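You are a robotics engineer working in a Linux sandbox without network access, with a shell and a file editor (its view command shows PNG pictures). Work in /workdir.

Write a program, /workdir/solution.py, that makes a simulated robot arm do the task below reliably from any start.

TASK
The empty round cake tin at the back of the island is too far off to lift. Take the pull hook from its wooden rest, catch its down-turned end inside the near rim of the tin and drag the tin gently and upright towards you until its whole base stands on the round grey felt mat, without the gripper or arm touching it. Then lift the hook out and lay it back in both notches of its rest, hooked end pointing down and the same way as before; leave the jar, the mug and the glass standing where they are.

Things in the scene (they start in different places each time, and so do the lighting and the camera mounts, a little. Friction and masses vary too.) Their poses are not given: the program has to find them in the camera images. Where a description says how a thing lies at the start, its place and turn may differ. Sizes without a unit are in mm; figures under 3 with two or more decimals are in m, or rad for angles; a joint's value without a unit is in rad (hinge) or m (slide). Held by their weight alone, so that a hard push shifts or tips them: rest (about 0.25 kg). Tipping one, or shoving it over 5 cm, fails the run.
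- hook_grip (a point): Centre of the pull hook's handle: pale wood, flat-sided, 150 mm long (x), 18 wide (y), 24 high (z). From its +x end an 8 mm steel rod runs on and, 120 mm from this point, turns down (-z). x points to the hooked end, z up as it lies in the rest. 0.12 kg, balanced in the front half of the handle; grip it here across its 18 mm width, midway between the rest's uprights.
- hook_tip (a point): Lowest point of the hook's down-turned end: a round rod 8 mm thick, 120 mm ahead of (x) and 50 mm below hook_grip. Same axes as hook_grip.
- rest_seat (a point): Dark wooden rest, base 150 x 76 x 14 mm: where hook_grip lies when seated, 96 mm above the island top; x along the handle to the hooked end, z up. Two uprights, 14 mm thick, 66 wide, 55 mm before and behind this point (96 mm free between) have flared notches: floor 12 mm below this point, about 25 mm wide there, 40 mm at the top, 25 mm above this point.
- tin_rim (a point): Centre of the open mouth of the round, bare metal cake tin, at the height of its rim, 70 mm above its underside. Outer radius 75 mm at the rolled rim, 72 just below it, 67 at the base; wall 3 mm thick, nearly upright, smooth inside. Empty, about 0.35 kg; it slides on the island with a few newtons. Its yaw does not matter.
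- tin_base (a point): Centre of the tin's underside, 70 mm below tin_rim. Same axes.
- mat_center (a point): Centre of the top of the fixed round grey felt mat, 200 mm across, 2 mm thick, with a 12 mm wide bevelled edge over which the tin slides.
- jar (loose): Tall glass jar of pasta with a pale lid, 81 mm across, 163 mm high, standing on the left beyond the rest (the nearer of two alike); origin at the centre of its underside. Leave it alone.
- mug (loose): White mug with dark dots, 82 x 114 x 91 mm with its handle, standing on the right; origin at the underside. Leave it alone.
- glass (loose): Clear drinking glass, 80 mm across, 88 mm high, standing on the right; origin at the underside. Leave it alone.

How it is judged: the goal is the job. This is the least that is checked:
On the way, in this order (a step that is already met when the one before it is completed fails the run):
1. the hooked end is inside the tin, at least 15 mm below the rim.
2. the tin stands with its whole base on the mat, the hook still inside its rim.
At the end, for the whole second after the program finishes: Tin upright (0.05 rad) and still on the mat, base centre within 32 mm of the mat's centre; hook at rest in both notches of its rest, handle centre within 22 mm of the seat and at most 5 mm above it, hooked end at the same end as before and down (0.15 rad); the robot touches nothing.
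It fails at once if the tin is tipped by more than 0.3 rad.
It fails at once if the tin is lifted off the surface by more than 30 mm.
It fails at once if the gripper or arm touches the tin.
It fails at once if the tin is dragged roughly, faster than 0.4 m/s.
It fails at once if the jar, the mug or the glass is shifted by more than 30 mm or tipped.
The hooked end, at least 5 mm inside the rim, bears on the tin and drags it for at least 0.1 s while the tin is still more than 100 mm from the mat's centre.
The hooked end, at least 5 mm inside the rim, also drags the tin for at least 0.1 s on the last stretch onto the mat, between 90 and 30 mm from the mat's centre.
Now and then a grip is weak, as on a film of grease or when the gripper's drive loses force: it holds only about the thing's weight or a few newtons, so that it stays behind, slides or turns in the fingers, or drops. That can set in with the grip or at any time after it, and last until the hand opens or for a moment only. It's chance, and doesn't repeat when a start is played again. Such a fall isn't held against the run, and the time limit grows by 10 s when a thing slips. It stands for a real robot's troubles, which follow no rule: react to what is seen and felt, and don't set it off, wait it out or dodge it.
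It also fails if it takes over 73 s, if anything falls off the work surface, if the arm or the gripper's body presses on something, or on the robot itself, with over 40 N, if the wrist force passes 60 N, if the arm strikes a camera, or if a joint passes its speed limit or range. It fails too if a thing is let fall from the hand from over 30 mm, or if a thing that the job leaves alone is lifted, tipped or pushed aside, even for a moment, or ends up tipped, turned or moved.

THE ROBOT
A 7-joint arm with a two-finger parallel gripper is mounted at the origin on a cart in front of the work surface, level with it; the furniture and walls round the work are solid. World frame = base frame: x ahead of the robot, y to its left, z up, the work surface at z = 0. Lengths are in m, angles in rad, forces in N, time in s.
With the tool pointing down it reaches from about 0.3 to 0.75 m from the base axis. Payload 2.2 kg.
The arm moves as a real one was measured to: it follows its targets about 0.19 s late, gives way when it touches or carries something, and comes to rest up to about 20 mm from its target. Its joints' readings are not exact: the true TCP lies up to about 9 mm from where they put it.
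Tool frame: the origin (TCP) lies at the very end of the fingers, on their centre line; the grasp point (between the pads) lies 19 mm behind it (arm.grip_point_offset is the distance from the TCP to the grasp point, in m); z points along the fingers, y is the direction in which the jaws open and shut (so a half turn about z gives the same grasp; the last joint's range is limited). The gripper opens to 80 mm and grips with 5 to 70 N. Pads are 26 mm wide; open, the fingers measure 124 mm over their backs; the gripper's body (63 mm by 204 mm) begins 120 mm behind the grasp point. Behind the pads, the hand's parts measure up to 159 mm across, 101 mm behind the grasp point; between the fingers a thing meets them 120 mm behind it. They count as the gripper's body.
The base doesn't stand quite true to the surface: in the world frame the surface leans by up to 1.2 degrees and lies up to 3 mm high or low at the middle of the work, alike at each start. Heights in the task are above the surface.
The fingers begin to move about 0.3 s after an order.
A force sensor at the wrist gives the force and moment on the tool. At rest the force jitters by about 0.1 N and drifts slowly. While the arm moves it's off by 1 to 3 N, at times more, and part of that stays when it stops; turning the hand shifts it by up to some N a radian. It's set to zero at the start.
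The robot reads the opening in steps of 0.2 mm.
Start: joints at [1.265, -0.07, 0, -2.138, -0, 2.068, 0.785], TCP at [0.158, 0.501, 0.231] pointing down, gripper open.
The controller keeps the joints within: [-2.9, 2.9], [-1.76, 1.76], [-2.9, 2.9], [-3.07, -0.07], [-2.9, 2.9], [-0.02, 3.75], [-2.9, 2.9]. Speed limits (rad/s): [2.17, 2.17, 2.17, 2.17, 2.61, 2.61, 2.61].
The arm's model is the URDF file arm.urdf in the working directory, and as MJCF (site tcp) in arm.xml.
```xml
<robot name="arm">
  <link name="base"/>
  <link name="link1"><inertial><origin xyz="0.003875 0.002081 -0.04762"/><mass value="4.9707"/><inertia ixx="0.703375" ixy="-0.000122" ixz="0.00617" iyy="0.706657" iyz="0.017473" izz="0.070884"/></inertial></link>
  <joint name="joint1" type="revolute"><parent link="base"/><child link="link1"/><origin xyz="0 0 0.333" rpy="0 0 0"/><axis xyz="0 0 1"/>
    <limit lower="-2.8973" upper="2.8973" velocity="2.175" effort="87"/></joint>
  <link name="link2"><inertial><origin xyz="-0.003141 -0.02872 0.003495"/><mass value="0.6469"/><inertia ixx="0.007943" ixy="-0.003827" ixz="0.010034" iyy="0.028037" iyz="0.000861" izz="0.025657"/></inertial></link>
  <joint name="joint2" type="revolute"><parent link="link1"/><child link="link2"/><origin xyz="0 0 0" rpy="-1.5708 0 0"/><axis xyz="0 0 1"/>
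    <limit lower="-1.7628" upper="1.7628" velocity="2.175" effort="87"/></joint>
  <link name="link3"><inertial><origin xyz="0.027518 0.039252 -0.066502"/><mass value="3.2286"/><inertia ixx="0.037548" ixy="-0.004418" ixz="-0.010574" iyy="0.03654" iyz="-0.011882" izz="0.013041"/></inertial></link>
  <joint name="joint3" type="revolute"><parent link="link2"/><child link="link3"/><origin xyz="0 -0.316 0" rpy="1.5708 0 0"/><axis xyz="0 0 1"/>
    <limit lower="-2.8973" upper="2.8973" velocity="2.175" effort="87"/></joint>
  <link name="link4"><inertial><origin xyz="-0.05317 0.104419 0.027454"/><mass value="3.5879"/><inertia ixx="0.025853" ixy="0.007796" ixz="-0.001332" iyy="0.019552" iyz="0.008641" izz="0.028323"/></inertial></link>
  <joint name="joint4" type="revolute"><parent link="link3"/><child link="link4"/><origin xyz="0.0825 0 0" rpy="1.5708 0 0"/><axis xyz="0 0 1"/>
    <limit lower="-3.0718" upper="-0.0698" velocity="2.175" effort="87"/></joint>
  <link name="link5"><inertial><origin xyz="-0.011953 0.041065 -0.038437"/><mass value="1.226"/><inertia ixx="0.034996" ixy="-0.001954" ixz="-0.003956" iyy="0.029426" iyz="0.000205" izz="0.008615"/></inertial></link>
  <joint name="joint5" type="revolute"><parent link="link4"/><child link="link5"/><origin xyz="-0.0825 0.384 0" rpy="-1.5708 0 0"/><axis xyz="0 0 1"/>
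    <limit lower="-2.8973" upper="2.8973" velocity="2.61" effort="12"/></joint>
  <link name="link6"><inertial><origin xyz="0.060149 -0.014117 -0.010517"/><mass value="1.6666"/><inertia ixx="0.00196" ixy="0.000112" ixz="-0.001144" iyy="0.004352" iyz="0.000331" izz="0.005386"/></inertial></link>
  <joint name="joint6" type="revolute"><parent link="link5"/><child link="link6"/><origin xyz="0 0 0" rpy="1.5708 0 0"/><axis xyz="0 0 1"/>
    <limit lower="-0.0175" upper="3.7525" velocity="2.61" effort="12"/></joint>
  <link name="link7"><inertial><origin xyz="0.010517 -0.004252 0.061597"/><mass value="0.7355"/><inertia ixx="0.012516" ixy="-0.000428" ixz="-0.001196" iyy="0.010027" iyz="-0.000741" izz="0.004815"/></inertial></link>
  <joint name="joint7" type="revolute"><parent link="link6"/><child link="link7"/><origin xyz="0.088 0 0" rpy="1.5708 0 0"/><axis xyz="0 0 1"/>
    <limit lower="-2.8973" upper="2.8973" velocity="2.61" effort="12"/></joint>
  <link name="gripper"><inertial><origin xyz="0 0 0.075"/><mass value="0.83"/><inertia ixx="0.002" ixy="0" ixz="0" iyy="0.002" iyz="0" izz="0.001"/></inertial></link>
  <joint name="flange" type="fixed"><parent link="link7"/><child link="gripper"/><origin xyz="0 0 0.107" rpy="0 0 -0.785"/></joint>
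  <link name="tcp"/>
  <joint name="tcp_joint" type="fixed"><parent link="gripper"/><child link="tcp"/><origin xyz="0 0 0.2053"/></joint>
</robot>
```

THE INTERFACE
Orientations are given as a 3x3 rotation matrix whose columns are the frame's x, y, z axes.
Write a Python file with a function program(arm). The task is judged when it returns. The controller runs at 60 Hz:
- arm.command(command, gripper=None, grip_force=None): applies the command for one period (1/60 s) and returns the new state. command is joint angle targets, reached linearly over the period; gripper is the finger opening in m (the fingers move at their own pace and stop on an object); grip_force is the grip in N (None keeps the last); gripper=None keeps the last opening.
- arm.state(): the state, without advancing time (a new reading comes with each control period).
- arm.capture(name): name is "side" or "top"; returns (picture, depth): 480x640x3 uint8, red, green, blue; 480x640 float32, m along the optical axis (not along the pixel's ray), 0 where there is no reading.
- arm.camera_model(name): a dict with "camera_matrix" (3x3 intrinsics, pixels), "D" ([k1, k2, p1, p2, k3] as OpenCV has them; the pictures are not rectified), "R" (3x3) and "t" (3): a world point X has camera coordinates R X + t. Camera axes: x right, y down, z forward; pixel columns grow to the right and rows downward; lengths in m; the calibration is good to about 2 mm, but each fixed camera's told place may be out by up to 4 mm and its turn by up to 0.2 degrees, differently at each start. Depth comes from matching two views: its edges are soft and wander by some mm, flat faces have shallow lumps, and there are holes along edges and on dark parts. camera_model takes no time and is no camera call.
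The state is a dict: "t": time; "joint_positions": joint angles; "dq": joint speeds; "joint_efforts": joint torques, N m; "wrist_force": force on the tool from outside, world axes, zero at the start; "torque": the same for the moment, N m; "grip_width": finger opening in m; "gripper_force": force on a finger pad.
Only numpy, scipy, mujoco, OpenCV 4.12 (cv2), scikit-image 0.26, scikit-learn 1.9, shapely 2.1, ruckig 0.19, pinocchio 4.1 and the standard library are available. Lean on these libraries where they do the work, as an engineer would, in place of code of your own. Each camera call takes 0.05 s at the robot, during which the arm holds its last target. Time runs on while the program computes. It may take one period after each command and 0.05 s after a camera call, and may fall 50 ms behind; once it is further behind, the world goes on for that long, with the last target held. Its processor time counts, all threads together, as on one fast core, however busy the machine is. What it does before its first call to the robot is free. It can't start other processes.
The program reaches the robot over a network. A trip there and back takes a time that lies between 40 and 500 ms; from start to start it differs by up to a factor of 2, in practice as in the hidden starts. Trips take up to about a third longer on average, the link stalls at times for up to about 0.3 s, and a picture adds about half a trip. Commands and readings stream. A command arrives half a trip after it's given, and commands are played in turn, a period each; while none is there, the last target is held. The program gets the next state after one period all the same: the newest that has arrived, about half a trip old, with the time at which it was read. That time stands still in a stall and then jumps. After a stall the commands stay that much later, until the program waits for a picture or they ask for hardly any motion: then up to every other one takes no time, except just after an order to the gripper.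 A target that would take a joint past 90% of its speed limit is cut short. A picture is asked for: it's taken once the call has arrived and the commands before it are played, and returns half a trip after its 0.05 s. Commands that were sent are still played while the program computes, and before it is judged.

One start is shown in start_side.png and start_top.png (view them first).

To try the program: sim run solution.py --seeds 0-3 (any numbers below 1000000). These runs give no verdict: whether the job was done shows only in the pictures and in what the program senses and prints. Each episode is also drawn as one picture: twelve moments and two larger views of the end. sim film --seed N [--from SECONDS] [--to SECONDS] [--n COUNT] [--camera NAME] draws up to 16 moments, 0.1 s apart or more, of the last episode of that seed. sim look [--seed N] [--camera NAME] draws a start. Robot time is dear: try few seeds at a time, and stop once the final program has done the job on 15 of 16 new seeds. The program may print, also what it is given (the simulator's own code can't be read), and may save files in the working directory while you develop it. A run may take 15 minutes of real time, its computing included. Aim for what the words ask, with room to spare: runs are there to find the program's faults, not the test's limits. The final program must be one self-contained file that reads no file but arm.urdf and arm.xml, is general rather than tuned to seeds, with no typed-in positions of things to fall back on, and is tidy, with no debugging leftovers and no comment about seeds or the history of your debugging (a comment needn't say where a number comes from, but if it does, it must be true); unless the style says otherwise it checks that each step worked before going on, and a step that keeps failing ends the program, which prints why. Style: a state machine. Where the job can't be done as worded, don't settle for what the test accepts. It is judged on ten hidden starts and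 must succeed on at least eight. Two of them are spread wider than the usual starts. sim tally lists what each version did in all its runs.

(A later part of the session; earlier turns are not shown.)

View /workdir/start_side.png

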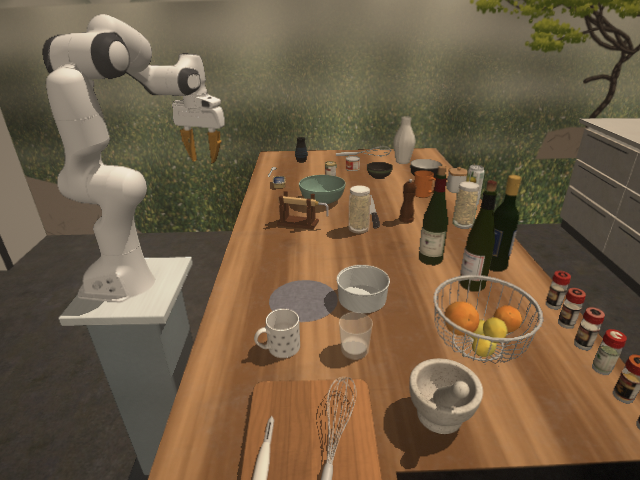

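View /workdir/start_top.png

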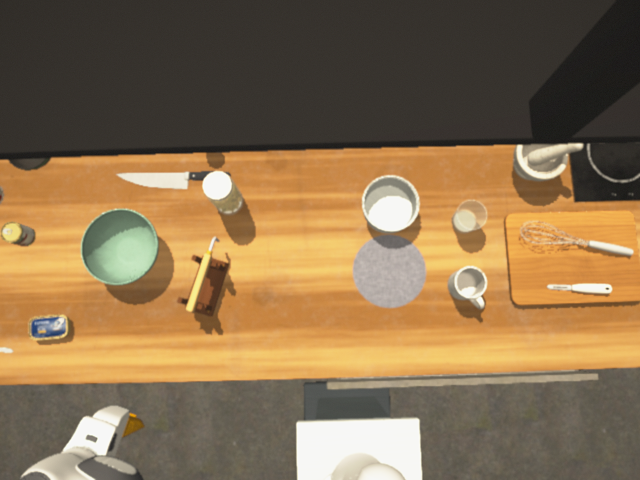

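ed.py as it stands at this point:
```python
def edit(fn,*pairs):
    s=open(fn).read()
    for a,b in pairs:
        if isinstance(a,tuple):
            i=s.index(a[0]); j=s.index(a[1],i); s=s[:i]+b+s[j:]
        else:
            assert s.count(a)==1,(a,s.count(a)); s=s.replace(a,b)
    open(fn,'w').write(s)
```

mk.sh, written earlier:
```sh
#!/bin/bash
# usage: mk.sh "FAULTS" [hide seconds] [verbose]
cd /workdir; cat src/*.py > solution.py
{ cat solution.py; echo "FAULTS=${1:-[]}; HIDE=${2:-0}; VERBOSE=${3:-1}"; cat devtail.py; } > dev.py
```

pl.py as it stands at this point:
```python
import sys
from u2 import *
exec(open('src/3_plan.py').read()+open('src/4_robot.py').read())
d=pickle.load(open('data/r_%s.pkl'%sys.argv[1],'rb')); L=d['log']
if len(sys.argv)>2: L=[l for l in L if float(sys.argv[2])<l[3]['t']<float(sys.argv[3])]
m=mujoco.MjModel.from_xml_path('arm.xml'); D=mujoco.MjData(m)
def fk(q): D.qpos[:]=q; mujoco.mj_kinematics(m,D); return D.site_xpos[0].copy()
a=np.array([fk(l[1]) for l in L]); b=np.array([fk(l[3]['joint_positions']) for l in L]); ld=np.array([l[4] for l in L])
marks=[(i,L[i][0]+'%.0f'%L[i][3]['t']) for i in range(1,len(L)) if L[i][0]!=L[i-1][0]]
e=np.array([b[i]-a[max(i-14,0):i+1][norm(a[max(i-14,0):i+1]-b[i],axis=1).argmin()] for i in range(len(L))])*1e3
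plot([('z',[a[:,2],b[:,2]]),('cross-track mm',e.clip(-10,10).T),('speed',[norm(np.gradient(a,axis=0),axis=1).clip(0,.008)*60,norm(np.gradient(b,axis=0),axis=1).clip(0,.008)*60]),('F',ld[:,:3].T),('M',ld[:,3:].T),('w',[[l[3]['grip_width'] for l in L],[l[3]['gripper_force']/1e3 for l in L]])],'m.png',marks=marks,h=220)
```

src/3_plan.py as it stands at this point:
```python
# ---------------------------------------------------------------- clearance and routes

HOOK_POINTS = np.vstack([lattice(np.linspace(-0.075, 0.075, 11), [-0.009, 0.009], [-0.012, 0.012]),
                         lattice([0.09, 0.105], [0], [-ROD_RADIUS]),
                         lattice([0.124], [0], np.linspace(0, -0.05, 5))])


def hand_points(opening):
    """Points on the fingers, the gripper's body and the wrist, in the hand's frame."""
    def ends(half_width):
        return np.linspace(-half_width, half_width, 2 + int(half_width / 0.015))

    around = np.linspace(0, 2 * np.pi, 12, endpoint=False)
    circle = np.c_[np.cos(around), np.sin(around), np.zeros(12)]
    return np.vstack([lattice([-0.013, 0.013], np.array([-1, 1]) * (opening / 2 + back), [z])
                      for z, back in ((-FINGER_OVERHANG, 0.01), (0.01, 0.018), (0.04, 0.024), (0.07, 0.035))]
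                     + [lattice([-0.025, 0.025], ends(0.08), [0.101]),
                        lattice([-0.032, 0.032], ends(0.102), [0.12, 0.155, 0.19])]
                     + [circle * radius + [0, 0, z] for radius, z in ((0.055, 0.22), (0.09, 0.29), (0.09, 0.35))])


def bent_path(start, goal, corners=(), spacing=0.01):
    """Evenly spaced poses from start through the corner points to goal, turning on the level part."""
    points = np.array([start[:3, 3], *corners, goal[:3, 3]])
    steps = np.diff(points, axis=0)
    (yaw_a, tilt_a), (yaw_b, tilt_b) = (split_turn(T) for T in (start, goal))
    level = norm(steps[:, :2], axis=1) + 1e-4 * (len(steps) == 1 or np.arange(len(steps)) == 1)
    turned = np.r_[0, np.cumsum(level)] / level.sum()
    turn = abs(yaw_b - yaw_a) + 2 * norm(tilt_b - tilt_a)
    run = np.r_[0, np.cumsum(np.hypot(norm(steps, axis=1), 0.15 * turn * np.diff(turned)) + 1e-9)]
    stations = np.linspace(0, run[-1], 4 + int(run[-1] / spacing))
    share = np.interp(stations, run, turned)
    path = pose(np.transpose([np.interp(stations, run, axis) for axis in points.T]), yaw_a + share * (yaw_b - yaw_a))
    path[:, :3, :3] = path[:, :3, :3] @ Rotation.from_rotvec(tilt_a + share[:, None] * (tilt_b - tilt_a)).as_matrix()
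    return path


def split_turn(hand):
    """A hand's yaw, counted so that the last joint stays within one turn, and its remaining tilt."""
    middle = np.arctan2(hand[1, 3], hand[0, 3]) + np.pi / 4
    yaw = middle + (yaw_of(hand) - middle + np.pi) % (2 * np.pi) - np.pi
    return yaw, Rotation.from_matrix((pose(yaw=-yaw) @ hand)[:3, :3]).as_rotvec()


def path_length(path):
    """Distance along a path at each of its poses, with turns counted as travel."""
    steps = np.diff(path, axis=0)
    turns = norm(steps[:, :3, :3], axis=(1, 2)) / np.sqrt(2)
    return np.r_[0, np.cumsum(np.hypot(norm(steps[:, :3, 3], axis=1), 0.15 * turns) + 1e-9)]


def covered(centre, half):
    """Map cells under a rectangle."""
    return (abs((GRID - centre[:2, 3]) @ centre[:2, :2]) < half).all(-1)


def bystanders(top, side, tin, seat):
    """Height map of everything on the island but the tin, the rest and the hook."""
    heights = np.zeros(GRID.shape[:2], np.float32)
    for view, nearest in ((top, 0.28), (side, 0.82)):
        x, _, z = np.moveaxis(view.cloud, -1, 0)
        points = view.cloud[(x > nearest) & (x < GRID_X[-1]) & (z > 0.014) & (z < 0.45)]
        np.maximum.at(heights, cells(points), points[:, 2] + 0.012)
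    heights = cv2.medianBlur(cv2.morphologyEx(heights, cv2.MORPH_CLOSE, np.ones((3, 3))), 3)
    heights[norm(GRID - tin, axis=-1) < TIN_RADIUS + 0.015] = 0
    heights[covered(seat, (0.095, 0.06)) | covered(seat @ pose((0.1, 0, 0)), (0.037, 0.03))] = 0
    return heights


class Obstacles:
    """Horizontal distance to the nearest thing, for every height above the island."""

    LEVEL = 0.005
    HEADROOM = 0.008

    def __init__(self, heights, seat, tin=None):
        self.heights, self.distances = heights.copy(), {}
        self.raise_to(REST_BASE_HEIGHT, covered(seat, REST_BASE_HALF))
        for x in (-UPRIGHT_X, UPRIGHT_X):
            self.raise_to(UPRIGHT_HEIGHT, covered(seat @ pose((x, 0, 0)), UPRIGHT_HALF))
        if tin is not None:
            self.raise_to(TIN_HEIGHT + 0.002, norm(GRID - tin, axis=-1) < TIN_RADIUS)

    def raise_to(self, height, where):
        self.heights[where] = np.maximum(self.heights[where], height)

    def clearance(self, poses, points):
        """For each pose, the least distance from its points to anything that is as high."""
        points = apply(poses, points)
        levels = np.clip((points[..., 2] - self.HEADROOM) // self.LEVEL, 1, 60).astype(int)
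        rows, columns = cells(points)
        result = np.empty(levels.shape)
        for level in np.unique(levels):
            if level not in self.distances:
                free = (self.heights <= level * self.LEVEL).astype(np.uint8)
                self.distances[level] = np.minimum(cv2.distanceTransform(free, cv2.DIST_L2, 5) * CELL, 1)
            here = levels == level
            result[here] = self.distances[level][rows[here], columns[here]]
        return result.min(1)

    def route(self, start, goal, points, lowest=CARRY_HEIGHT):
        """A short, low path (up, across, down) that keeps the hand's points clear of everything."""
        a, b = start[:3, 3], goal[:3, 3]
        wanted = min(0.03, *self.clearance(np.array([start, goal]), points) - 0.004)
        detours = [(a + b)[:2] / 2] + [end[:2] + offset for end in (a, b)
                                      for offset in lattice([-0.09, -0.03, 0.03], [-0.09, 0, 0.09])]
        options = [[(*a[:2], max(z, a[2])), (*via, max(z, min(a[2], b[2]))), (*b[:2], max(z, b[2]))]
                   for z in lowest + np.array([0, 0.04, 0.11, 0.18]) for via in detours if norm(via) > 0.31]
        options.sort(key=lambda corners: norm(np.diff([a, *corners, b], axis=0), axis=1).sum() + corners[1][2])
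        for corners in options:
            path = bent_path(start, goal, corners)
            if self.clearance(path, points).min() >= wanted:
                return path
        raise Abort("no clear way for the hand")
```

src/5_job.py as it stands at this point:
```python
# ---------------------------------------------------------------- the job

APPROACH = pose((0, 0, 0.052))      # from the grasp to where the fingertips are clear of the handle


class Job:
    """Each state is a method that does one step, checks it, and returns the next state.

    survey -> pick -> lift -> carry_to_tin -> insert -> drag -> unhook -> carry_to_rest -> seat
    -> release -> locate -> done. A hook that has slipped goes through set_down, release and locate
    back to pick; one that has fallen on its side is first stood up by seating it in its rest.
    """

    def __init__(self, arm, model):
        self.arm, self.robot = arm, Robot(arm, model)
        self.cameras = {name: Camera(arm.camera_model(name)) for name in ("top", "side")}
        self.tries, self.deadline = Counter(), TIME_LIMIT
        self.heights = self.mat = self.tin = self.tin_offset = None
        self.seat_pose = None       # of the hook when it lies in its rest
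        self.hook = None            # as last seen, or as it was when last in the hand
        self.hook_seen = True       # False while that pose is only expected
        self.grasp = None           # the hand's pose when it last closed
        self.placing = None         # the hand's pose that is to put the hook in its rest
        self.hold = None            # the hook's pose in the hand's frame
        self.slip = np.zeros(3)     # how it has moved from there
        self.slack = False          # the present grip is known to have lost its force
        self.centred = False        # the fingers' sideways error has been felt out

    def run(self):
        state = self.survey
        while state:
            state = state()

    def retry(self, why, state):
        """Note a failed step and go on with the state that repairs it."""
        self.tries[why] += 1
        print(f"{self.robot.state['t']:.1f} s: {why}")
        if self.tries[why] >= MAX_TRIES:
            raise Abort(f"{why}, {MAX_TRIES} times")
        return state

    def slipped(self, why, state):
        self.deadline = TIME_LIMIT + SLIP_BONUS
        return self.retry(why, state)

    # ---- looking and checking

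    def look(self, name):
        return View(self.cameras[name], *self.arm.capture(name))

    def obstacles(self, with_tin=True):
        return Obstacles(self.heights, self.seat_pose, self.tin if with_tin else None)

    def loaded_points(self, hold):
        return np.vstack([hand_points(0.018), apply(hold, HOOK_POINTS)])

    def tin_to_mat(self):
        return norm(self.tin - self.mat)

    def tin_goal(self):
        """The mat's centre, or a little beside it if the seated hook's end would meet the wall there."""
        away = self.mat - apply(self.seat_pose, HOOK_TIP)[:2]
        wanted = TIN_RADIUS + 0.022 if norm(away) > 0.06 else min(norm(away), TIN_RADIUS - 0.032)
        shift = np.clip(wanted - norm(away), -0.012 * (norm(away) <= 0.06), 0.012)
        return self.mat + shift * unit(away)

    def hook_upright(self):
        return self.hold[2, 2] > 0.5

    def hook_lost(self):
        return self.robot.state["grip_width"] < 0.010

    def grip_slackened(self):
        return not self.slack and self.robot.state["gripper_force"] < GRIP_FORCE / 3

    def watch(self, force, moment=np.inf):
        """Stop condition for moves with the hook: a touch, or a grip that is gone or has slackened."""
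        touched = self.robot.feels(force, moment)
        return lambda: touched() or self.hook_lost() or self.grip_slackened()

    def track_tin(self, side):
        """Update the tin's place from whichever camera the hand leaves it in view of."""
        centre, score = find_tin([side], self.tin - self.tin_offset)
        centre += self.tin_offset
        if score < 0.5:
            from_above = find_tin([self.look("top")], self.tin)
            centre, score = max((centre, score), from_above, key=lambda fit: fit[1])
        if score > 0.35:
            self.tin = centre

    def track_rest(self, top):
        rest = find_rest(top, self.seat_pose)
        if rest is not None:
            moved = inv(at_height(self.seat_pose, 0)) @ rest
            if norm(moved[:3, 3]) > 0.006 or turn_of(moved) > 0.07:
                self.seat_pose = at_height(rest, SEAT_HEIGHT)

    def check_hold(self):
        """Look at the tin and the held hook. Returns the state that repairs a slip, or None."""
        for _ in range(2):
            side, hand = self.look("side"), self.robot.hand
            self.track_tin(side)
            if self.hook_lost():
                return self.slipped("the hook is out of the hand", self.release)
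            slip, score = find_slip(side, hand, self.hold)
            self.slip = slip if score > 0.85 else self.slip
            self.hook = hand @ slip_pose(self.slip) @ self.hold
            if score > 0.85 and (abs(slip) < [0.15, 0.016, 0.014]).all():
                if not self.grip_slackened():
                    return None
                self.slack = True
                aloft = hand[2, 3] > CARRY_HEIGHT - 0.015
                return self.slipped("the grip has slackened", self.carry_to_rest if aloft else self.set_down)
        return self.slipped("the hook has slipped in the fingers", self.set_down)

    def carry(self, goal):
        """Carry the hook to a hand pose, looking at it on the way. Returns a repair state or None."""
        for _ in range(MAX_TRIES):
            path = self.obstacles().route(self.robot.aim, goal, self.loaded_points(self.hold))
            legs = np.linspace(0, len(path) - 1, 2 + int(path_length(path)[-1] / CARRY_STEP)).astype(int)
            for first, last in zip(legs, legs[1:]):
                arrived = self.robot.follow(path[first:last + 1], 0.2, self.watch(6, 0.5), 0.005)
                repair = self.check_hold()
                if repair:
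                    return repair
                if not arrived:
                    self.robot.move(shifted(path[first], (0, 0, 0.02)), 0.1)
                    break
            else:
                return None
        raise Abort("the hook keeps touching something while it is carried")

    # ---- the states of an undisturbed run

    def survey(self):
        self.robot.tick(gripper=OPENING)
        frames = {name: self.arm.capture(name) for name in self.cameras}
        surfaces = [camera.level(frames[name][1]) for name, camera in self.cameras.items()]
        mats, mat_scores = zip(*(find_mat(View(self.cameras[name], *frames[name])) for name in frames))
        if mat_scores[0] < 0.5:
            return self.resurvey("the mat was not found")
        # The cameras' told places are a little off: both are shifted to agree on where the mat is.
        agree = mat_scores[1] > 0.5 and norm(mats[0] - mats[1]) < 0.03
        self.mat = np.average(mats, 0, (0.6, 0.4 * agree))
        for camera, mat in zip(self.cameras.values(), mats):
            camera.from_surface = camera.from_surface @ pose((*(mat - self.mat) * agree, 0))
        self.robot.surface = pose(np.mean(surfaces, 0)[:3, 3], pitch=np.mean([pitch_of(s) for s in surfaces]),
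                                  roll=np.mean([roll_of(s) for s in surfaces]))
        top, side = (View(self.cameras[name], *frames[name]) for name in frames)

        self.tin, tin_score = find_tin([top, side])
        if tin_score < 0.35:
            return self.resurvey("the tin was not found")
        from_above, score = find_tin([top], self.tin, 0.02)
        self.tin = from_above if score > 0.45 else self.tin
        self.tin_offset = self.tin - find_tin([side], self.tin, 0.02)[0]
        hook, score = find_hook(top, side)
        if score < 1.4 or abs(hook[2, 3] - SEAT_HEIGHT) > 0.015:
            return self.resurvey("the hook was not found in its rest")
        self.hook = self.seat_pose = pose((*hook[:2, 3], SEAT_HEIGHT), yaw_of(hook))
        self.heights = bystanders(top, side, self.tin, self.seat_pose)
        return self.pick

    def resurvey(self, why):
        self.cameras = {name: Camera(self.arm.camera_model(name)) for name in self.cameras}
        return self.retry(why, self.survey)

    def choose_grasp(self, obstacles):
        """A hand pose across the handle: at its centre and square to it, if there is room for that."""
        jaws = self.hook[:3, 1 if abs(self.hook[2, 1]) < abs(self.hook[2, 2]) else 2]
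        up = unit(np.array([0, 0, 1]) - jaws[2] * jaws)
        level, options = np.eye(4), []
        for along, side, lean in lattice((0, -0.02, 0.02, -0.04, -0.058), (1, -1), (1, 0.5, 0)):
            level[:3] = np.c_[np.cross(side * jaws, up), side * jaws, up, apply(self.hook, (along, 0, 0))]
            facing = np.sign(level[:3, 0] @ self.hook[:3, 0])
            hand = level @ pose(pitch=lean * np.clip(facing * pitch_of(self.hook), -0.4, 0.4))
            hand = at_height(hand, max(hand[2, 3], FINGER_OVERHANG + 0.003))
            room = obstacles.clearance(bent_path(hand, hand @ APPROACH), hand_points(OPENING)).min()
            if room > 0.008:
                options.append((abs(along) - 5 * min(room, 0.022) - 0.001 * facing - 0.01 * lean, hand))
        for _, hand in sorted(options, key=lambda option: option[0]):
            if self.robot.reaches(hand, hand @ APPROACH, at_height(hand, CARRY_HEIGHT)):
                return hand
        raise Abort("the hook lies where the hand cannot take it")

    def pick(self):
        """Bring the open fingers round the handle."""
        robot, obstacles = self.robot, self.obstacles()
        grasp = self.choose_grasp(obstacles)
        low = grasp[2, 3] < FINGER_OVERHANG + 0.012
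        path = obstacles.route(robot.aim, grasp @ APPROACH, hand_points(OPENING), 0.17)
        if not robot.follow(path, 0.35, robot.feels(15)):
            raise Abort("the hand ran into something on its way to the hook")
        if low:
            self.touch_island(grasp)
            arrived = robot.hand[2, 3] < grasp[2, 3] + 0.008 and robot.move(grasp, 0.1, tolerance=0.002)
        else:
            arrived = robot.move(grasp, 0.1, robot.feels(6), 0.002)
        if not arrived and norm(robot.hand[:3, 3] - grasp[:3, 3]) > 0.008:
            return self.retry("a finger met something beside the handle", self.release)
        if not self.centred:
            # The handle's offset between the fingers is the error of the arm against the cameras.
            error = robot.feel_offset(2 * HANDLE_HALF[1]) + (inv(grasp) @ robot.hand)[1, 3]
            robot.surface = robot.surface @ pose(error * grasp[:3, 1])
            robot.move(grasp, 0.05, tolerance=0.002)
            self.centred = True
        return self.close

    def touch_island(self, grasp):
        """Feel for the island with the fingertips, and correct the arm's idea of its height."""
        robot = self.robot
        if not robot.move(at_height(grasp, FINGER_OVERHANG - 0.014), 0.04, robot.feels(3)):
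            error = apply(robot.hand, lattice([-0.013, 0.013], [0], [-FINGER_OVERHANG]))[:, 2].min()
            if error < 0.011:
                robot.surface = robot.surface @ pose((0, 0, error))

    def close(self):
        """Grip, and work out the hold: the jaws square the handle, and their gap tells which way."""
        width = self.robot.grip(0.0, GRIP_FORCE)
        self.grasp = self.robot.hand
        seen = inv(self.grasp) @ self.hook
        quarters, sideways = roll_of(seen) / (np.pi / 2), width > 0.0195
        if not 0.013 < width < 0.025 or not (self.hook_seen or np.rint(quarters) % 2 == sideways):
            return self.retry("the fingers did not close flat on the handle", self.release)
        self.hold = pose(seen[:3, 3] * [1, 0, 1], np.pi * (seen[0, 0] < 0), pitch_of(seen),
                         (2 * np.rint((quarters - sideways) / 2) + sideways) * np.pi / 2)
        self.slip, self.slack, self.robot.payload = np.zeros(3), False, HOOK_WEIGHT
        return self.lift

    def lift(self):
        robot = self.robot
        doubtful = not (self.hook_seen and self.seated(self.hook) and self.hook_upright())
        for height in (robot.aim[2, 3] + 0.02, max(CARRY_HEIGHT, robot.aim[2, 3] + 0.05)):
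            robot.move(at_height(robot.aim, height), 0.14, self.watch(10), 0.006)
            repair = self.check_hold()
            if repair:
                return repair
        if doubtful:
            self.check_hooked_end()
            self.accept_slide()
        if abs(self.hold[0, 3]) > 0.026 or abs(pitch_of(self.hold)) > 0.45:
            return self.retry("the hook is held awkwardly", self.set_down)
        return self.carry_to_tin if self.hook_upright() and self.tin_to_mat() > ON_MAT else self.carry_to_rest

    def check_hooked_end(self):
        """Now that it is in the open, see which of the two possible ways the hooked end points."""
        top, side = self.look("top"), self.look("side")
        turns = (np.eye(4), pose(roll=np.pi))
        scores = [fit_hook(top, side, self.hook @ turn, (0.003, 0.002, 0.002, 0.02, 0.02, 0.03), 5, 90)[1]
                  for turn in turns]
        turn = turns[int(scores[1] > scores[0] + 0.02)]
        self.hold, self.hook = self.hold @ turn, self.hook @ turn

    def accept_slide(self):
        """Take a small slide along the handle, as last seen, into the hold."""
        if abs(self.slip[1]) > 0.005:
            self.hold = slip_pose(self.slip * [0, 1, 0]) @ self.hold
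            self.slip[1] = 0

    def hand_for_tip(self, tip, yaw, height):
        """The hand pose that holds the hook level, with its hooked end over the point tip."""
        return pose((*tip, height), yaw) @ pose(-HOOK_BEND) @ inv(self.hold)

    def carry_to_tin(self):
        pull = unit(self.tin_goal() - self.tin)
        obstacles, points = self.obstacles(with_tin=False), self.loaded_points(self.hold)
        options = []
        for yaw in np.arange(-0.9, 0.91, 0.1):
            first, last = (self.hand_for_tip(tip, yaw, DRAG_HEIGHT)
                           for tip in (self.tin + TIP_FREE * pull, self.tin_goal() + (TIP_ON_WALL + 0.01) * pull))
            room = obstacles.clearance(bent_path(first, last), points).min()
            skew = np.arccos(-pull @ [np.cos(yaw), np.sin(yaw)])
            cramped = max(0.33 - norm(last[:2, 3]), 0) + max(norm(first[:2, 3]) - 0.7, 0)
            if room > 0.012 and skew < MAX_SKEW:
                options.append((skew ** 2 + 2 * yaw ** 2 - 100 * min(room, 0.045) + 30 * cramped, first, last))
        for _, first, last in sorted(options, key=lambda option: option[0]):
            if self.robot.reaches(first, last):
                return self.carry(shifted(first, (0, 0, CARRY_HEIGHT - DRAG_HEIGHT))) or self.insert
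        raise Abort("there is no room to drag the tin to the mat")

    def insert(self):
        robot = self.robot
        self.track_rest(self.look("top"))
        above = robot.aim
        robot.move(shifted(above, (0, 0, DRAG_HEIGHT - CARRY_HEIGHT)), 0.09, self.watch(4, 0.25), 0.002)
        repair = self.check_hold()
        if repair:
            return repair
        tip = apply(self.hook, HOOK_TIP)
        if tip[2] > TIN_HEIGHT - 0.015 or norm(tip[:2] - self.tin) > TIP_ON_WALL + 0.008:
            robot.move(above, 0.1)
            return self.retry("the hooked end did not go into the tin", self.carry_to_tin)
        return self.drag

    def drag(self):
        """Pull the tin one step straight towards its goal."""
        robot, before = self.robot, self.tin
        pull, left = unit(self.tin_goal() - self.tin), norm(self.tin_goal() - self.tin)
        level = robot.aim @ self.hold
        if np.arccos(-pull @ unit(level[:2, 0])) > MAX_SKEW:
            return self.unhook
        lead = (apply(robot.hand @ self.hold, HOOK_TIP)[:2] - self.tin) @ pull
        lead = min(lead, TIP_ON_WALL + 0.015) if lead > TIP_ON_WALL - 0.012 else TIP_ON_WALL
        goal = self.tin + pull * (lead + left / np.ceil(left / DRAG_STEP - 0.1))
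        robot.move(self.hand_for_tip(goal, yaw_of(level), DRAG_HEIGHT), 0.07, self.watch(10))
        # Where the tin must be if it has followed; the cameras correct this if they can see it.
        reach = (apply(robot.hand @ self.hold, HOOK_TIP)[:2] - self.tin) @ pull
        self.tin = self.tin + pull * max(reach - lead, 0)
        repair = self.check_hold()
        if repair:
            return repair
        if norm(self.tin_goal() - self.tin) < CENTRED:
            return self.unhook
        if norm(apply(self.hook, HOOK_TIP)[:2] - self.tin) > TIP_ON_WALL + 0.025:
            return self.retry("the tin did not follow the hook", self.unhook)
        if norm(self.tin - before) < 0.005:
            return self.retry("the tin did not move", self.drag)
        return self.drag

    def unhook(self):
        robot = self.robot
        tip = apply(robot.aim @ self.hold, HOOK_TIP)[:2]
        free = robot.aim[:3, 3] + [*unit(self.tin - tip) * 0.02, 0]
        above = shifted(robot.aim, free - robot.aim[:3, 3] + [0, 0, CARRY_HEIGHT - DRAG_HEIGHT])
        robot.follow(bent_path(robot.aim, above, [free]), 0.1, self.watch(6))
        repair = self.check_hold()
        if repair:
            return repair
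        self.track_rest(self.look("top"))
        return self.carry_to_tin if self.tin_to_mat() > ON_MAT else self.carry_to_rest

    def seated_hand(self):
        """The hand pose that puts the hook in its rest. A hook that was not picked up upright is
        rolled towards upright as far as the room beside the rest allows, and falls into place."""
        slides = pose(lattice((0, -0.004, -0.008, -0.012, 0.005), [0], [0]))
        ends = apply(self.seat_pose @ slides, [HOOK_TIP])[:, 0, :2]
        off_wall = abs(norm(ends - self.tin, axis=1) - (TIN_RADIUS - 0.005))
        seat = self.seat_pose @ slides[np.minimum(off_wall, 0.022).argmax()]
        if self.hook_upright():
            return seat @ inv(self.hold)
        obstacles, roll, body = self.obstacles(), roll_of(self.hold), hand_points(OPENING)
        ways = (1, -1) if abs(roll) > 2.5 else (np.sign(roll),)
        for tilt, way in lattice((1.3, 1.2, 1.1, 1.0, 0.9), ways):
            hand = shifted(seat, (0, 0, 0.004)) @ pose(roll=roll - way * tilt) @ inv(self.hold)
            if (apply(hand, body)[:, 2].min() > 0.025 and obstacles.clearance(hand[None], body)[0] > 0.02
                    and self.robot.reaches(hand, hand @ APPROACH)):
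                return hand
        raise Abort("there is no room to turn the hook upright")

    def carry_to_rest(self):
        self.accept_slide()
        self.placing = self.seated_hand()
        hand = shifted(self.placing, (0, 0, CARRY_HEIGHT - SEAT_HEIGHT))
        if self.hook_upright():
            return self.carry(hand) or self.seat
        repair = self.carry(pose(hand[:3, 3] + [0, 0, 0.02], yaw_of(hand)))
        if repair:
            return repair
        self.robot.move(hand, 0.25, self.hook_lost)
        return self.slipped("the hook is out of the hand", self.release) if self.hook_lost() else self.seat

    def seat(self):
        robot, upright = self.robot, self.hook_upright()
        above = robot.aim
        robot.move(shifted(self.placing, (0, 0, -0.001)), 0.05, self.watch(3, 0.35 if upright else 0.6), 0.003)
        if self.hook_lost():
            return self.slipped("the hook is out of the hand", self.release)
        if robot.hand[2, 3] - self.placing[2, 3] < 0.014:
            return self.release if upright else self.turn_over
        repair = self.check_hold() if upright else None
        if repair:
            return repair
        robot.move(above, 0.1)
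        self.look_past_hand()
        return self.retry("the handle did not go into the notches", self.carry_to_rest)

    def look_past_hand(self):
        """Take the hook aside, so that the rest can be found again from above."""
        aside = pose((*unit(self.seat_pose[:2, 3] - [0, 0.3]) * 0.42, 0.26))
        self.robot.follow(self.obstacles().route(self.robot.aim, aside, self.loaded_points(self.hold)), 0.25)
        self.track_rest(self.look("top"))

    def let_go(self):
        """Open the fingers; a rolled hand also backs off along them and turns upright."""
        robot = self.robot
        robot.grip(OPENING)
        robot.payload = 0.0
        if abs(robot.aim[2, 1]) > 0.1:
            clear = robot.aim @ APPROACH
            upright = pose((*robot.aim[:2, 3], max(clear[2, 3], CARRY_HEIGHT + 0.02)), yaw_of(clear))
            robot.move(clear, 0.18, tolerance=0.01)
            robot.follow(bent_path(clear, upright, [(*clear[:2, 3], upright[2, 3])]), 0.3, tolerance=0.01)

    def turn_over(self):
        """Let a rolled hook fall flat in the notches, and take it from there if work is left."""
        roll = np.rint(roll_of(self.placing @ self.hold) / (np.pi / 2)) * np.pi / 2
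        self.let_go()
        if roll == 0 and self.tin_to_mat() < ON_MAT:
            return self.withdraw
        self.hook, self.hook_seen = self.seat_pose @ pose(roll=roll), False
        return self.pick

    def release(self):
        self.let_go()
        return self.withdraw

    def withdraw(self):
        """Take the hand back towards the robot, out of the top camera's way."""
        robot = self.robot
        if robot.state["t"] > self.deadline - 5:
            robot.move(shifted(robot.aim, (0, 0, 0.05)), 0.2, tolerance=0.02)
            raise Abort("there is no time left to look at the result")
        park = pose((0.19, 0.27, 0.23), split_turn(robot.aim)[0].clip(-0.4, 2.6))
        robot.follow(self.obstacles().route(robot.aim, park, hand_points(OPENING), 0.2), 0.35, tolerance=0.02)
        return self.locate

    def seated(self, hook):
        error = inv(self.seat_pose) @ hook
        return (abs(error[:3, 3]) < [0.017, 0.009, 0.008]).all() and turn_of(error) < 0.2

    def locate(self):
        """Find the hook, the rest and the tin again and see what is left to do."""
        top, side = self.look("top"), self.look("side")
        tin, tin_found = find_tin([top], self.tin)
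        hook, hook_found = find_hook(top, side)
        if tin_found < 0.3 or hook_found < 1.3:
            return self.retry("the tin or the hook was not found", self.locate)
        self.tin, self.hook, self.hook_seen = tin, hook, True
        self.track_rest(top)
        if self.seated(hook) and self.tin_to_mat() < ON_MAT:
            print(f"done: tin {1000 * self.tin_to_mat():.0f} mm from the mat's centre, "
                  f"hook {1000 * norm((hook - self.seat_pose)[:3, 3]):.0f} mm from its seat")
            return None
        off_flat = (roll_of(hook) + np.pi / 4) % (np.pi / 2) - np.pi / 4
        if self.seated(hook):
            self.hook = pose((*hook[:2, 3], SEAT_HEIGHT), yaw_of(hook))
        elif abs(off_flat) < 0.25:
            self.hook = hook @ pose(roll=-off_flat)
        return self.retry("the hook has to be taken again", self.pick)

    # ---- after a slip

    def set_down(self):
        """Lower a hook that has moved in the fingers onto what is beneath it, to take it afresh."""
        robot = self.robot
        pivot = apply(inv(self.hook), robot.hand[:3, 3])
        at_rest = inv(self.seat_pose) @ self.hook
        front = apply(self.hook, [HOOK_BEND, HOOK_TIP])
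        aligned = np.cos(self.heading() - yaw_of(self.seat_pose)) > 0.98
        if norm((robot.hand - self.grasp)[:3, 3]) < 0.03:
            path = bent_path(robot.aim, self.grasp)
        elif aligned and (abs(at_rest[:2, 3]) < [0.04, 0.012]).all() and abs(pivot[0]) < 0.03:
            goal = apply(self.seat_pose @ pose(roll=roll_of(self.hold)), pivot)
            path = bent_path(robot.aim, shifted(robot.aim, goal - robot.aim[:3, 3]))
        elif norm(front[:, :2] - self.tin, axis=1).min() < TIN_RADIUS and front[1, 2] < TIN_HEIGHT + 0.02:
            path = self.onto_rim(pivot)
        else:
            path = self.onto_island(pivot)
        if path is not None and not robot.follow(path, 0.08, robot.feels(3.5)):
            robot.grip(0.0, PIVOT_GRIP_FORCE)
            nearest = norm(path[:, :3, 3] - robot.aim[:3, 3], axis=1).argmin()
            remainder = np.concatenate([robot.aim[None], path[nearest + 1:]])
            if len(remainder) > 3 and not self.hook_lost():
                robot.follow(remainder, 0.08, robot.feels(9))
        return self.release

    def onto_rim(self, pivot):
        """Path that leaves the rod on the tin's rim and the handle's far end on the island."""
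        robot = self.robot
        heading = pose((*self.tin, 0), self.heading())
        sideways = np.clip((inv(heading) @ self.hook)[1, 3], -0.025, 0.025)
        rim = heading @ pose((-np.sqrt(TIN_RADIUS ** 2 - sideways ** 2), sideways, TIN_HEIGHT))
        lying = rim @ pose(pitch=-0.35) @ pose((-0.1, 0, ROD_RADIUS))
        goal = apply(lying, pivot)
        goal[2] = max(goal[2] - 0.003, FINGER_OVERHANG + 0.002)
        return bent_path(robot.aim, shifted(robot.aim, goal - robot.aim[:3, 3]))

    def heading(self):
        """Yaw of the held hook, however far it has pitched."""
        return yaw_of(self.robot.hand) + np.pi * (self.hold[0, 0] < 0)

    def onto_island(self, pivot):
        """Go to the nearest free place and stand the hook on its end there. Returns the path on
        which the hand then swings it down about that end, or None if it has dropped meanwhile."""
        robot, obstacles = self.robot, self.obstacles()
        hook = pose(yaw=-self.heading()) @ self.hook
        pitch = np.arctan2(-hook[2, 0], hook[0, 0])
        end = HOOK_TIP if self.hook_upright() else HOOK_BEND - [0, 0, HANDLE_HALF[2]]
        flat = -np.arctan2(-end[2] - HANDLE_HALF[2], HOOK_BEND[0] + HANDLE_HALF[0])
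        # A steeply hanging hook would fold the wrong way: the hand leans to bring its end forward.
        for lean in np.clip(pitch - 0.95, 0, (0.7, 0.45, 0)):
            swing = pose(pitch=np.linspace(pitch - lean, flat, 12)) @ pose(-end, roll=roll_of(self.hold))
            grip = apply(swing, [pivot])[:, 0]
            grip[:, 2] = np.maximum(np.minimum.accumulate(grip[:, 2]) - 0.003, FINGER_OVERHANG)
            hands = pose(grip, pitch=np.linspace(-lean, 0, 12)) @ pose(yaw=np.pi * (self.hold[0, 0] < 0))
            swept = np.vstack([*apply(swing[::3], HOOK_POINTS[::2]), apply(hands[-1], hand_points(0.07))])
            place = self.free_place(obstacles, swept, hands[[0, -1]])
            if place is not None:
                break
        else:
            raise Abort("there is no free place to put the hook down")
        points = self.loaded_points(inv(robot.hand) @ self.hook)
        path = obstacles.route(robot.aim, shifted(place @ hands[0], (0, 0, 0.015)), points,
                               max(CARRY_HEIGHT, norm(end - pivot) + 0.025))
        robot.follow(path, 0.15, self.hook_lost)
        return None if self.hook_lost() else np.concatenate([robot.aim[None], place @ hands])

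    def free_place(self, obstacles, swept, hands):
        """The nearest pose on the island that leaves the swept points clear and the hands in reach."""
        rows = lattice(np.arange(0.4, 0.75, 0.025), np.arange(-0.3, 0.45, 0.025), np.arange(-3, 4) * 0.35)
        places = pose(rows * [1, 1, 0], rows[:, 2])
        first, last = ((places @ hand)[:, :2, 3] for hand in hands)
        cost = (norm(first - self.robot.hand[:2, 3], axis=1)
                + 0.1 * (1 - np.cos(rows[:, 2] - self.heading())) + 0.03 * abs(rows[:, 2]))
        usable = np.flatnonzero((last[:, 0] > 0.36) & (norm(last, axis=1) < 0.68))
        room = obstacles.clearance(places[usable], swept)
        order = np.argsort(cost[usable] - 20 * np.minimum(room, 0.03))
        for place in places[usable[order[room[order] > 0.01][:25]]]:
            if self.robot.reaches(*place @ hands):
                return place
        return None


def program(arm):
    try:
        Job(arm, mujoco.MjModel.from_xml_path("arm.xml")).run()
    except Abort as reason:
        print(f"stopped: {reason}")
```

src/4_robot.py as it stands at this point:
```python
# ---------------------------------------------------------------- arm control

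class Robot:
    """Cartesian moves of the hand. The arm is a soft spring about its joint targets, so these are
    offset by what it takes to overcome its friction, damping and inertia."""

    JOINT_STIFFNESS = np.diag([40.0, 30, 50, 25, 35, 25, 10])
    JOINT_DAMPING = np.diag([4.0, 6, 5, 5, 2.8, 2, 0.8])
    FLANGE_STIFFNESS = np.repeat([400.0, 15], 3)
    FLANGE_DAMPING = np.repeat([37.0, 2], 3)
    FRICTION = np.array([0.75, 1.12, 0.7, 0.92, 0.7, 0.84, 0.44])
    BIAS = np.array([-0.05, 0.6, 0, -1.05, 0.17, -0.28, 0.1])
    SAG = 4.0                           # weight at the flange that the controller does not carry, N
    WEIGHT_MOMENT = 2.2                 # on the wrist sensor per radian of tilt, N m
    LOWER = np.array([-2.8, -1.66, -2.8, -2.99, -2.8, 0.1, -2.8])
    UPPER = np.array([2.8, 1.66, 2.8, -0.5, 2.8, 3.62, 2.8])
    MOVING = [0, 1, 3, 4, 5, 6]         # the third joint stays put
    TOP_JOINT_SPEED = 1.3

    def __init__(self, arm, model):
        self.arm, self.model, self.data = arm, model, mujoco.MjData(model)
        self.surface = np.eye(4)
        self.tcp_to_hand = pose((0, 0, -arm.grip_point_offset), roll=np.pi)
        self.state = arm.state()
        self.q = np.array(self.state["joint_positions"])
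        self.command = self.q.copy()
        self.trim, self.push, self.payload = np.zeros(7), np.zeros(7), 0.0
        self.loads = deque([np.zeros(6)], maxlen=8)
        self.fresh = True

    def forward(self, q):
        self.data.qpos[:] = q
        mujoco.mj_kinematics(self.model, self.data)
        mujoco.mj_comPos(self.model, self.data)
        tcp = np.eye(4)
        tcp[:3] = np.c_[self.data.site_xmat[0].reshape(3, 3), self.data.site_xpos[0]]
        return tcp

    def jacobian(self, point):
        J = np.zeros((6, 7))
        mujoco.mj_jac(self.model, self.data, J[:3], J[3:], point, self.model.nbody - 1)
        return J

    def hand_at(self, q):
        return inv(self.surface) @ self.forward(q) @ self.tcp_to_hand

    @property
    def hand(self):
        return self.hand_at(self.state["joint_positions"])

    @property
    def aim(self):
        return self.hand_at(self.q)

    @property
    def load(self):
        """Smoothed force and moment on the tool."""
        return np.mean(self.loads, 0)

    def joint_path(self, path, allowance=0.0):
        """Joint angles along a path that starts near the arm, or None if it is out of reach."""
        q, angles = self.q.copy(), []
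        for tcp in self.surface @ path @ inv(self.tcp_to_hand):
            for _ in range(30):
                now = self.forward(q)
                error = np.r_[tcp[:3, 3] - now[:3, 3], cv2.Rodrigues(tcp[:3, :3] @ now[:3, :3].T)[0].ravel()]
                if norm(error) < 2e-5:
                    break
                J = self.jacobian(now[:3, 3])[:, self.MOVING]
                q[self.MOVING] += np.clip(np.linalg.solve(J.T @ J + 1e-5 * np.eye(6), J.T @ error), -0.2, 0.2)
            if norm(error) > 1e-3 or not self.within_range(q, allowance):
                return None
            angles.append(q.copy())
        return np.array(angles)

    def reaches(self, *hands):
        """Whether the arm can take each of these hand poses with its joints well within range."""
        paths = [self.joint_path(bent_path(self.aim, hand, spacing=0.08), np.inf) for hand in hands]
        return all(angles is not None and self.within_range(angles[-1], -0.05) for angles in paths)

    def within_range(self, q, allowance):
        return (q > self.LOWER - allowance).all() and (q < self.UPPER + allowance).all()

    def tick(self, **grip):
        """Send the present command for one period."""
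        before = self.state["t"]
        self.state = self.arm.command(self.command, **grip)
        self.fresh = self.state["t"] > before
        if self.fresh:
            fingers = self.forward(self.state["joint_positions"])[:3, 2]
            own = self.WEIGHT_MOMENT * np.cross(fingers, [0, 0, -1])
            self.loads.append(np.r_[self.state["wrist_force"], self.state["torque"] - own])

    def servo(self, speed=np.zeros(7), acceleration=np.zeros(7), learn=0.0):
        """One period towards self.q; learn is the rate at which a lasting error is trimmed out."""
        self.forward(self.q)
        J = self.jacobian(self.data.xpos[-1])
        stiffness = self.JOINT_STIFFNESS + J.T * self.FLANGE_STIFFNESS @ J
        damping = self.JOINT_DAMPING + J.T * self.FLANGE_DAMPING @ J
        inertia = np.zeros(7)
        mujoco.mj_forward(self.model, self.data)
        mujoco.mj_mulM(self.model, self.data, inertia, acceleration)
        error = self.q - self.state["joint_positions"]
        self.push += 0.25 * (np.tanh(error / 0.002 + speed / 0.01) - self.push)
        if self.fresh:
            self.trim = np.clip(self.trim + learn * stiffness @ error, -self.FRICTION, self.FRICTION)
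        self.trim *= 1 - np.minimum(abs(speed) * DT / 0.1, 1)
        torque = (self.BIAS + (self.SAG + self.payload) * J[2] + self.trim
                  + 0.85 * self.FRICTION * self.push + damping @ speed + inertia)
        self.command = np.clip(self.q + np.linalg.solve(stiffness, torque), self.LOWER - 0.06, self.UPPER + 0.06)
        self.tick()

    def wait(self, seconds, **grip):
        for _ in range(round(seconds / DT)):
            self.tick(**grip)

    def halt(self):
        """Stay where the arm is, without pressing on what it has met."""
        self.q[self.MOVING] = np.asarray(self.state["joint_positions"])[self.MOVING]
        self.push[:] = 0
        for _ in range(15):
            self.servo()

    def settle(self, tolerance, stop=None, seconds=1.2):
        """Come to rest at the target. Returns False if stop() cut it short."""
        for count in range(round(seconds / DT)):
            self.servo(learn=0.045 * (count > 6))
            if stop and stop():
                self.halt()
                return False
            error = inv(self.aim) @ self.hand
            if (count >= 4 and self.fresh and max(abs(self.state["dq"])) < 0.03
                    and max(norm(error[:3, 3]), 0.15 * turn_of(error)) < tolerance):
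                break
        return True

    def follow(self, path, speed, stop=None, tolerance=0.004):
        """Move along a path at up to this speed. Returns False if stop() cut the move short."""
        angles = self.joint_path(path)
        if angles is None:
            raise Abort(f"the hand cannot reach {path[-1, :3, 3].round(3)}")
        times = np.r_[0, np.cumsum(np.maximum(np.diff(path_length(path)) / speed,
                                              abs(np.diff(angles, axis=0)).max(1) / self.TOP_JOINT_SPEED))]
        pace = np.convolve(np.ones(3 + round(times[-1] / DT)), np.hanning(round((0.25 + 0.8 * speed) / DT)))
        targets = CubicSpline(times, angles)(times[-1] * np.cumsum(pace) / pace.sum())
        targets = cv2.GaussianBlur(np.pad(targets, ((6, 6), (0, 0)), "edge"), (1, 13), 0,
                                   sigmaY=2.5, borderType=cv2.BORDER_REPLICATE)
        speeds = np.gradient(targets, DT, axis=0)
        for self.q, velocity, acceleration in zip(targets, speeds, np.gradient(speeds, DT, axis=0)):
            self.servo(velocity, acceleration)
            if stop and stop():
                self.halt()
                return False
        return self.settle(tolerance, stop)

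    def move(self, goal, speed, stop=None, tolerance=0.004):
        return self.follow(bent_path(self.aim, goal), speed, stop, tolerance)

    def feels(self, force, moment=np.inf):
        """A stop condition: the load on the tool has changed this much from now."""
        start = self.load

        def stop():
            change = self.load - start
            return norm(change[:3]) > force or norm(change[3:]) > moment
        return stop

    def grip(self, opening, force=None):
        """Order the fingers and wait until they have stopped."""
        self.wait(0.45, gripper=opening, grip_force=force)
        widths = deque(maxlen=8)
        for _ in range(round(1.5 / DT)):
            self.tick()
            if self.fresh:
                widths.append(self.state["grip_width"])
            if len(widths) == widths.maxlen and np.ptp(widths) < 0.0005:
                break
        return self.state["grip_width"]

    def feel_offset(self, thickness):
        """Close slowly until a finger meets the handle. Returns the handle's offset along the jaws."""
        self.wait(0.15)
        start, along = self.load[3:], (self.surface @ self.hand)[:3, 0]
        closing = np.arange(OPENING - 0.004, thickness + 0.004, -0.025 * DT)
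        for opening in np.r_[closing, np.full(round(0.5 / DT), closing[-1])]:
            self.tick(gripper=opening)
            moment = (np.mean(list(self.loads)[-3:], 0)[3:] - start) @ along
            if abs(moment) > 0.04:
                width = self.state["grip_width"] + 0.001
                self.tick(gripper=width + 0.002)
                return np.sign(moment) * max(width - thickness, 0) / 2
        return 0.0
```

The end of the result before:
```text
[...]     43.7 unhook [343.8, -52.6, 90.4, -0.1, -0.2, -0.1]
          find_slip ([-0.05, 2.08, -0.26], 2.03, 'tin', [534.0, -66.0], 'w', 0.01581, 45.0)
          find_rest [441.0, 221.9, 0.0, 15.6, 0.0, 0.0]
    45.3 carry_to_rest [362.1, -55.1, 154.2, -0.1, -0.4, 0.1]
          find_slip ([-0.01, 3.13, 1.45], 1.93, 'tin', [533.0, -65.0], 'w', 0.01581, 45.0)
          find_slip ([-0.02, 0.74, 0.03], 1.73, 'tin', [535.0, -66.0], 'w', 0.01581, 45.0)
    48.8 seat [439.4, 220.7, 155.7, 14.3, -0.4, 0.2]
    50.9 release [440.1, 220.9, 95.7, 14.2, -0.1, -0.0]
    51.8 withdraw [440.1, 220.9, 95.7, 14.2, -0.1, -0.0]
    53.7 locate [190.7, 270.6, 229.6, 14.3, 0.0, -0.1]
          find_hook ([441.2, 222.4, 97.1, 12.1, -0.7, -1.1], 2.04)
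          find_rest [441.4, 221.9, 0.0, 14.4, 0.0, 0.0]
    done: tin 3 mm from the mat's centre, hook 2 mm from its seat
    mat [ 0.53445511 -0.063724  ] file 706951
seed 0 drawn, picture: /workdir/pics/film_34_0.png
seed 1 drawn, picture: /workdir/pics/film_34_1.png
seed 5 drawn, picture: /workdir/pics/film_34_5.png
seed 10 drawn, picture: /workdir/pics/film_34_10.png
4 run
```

```bash
cd /workdir; python - <<'E'
from ed import edit
edit('src/3_plan.py',
(("    def route(self,","        for corners in options:"),'''    def routes(self, start, goal, points, lowest):
        """Paths (up, across, down) that keep the hand's points clear of everything, short and low first."""
        a, b = start[:3, 3], goal[:3, 3]
        wanted = min(0.03, *self.clearance(np.array([start, goal]), points) - 0.004)
        middle = (a + b)[:2] / 2
        detours = [middle, middle + 0.06 * unit(middle)] + [
            end[:2] + offset for end in (a, b) for offset in lattice([-0.09, -0.03, 0.03], [-0.09, 0, 0.09])]
        options = [[(*a[:2], max(z, a[2])), (*via, max(z, min(a[2], b[2]))), (*b[:2], max(z, b[2]))]
                   for z in lowest + np.array([0, 0.04, 0.11, 0.18]) for via in detours if norm(via) > 0.31]
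        options.sort(key=lambda corners: norm(np.diff([a, *corners, b], axis=0), axis=1).sum() + corners[1][2])
'''),
('''                return path
        raise Abort("no clear way for the hand")
''','''                yield path
'''))
edit('src/5_job.py',
('''    def loaded_points(self, hold):
        return np.vstack([hand_points(0.018), apply(hold, HOOK_POINTS)])
''','''    def route(self, goal, hold=None, lowest=CARRY_HEIGHT):
        """A clear path within the arm's reach, for the open hand or for the hand with the hook."""
        points = hand_points(OPENING) if hold is None else loaded_points(hold)
        for path in self.obstacles().routes(self.robot.aim, goal, points, lowest):
            if self.robot.joint_path(path[::3]) is not None:
                return path
        raise Abort("there is no clear way for the hand")
'''),
("self.obstacles().route(self.robot.aim, goal, self.loaded_points(self.hold))","self.route(goal, self.hold)"),
('''        robot, obstacles = self.robot, self.obstacles()
        grasp = self.choose_grasp(obstacles)
''','''        robot, grasp = self.robot, self.choose_grasp()
'''),("def choose_grasp(self, obstacles):","def choose_grasp(self):"),("level, options = np.eye(4), []","obstacles, level, options = self.obstacles(), np.eye(4), []"),
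('''        path = obstacles.route(robot.aim, grasp @ APPROACH, hand_points(OPENING), 0.17)
        if not robot.follow(path, 0.35''','''        if not robot.follow(self.route(grasp @ APPROACH, lowest=0.17), 0.35'''),
("self.obstacles(with_tin=False), self.loaded_points","self.obstacles(with_tin=False), loaded_points"),
("self.obstacles().route(self.robot.aim, aside, self.loaded_points(self.hold))","self.route(aside, self.hold)"),
("self.obstacles().route(robot.aim, park, hand_points(OPENING), 0.2)","self.route(park, lowest=0.2)"),
('''        points = self.loaded_points(inv(robot.hand) @ self.hook)
        path = obstacles.route(robot.aim, shifted(place @ hands[0], (0, 0, 0.015)), points,
                               max(''','''        path = self.route(shifted(place @ hands[0], (0, 0, 0.015)), inv(robot.hand) @ self.hook,
                          max('''))
edit('src/3_plan.py',("def bent_path(","def loaded_points(hold):\n    \"\"\"Points on the closed hand and the hook it holds, in the hand's frame.\"\"\"\n    return np.vstack([hand_points(2 * HANDLE_HALF[1]), apply(hold, HOOK_POINTS)])\n\n\ndef bent_path("))
edit('src/4_robot.py',('angles = self.joint_path(path)\n','angles = self.joint_path(path, 0.03)\n'))
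E
rm data/r_*; ./mk.sh; sim run dev.py --seeds 100-107 | grep -v find_slip.*0\\.01581
```

```text
seed 100: ran (31.69 s, 1.27 s of it while the program computed)
  peaks (forces smoothed over 0.04 s; joint_speed as a share of its limit): {'wrist_N': 4.61, 'joint_speed': 0.42}
  printed:
          offset 0.0
    done: tin 4 mm from the mat's centre, hook 3 mm from its seat
    mat [0.51175105 0.00179621] file 438978
seed 101: ran (35.67 s, 1.27 s of it while the program computed)
  peaks (forces smoothed over 0.04 s; joint_speed as a share of its limit): {'wrist_N': 4.88, 'joint_speed': 0.39}
  printed:
          offset -4.1
    done: tin 4 mm from the mat's centre, hook 3 mm from its seat
    mat [0.55131011 0.01125251] file 514610
seed 102: ran (34.98 s, 1.19 s of it while the program computed)
  peaks (forces smoothed over 0.04 s; joint_speed as a share of its limit): {'wrist_N': 4.59, 'joint_speed': 0.55}
  printed:
          offset 0.0
    done: tin 7 mm from the mat's centre, hook 7 mm from its seat
    mat [ 0.62778815 -0.0548793 ] file 1123061
seed 103: ran (35.76 s, 1.3 s of it while the program computed)
  peaks (forces smoothed over 0.04 s; joint_speed as a share of its limit): {'wrist_N': 4.66, 'joint_speed': 0.43}
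  printed:
          offset -10.6
    done: tin 8 mm from the mat's centre, hook 3 mm from its seat
    mat [ 0.52087911 -0.16490066] file 685558
seed 104: ran (33.72 s, 1.17 s of it while the program computed)
  peaks (forces smoothed over 0.04 s; joint_speed as a share of its limit): {'wrist_N': 5.22, 'joint_speed': 0.38}
  printed:
          offset 0.0
    done: tin 7 mm from the mat's centre, hook 3 mm from its seat
    mat [0.67470562 0.08225875] file 904114
seed 105: ran (33.03 s, 1.1 s of it while the program computed)
  peaks (forces smoothed over 0.04 s; joint_speed as a share of its limit): {'wrist_N': 4.47, 'joint_speed': 0.48}
  printed:
          offset -6.3
    done: tin 3 mm from the mat's centre, hook 1 mm from its seat
    mat [0.6375068  0.14750944] file 1132242
seed 106: ran (34.58 s, 1.19 s of it while the program computed)
  peaks (forces smoothed over 0.04 s; joint_speed as a share of its limit): {'wrist_N': 5.03, 'joint_speed': 0.39}
  printed:
          offset 0.0
    done: tin 2 mm from the mat's centre, hook 2 mm from its seat
    mat [ 0.59520828 -0.04450577] file 391236
seed 107: ran (34.98 s, 1.21 s of it while the program computed)
  peaks (forces smoothed over 0.04 s; joint_speed as a share of its limit): {'wrist_N': 4.79, 'joint_speed': 0.44}
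  printed:
          offset 0.0
    done: tin 3 mm from the mat's centre, hook 2 mm from its seat
    mat [ 0.59683043 -0.0958601 ] file 904278
seed 100 drawn, picture: /workdir/pics/film_42_100.png
seed 101 drawn, picture: /workdir/pics/film_42_101.png
seed 102 drawn, picture: /workdir/pics/film_42_102.png
seed 103 drawn, picture: /workdir/pics/film_42_103.png
seed 104 drawn, picture: /workdir/pics/film_42_104.png
seed 105 drawn, picture: /workdir/pics/film_42_105.png
seed 106 drawn, picture: /workdir/pics/film_42_106.png
seed 107 drawn, picture: /workdir/pics/film_42_107.png
8 run
```

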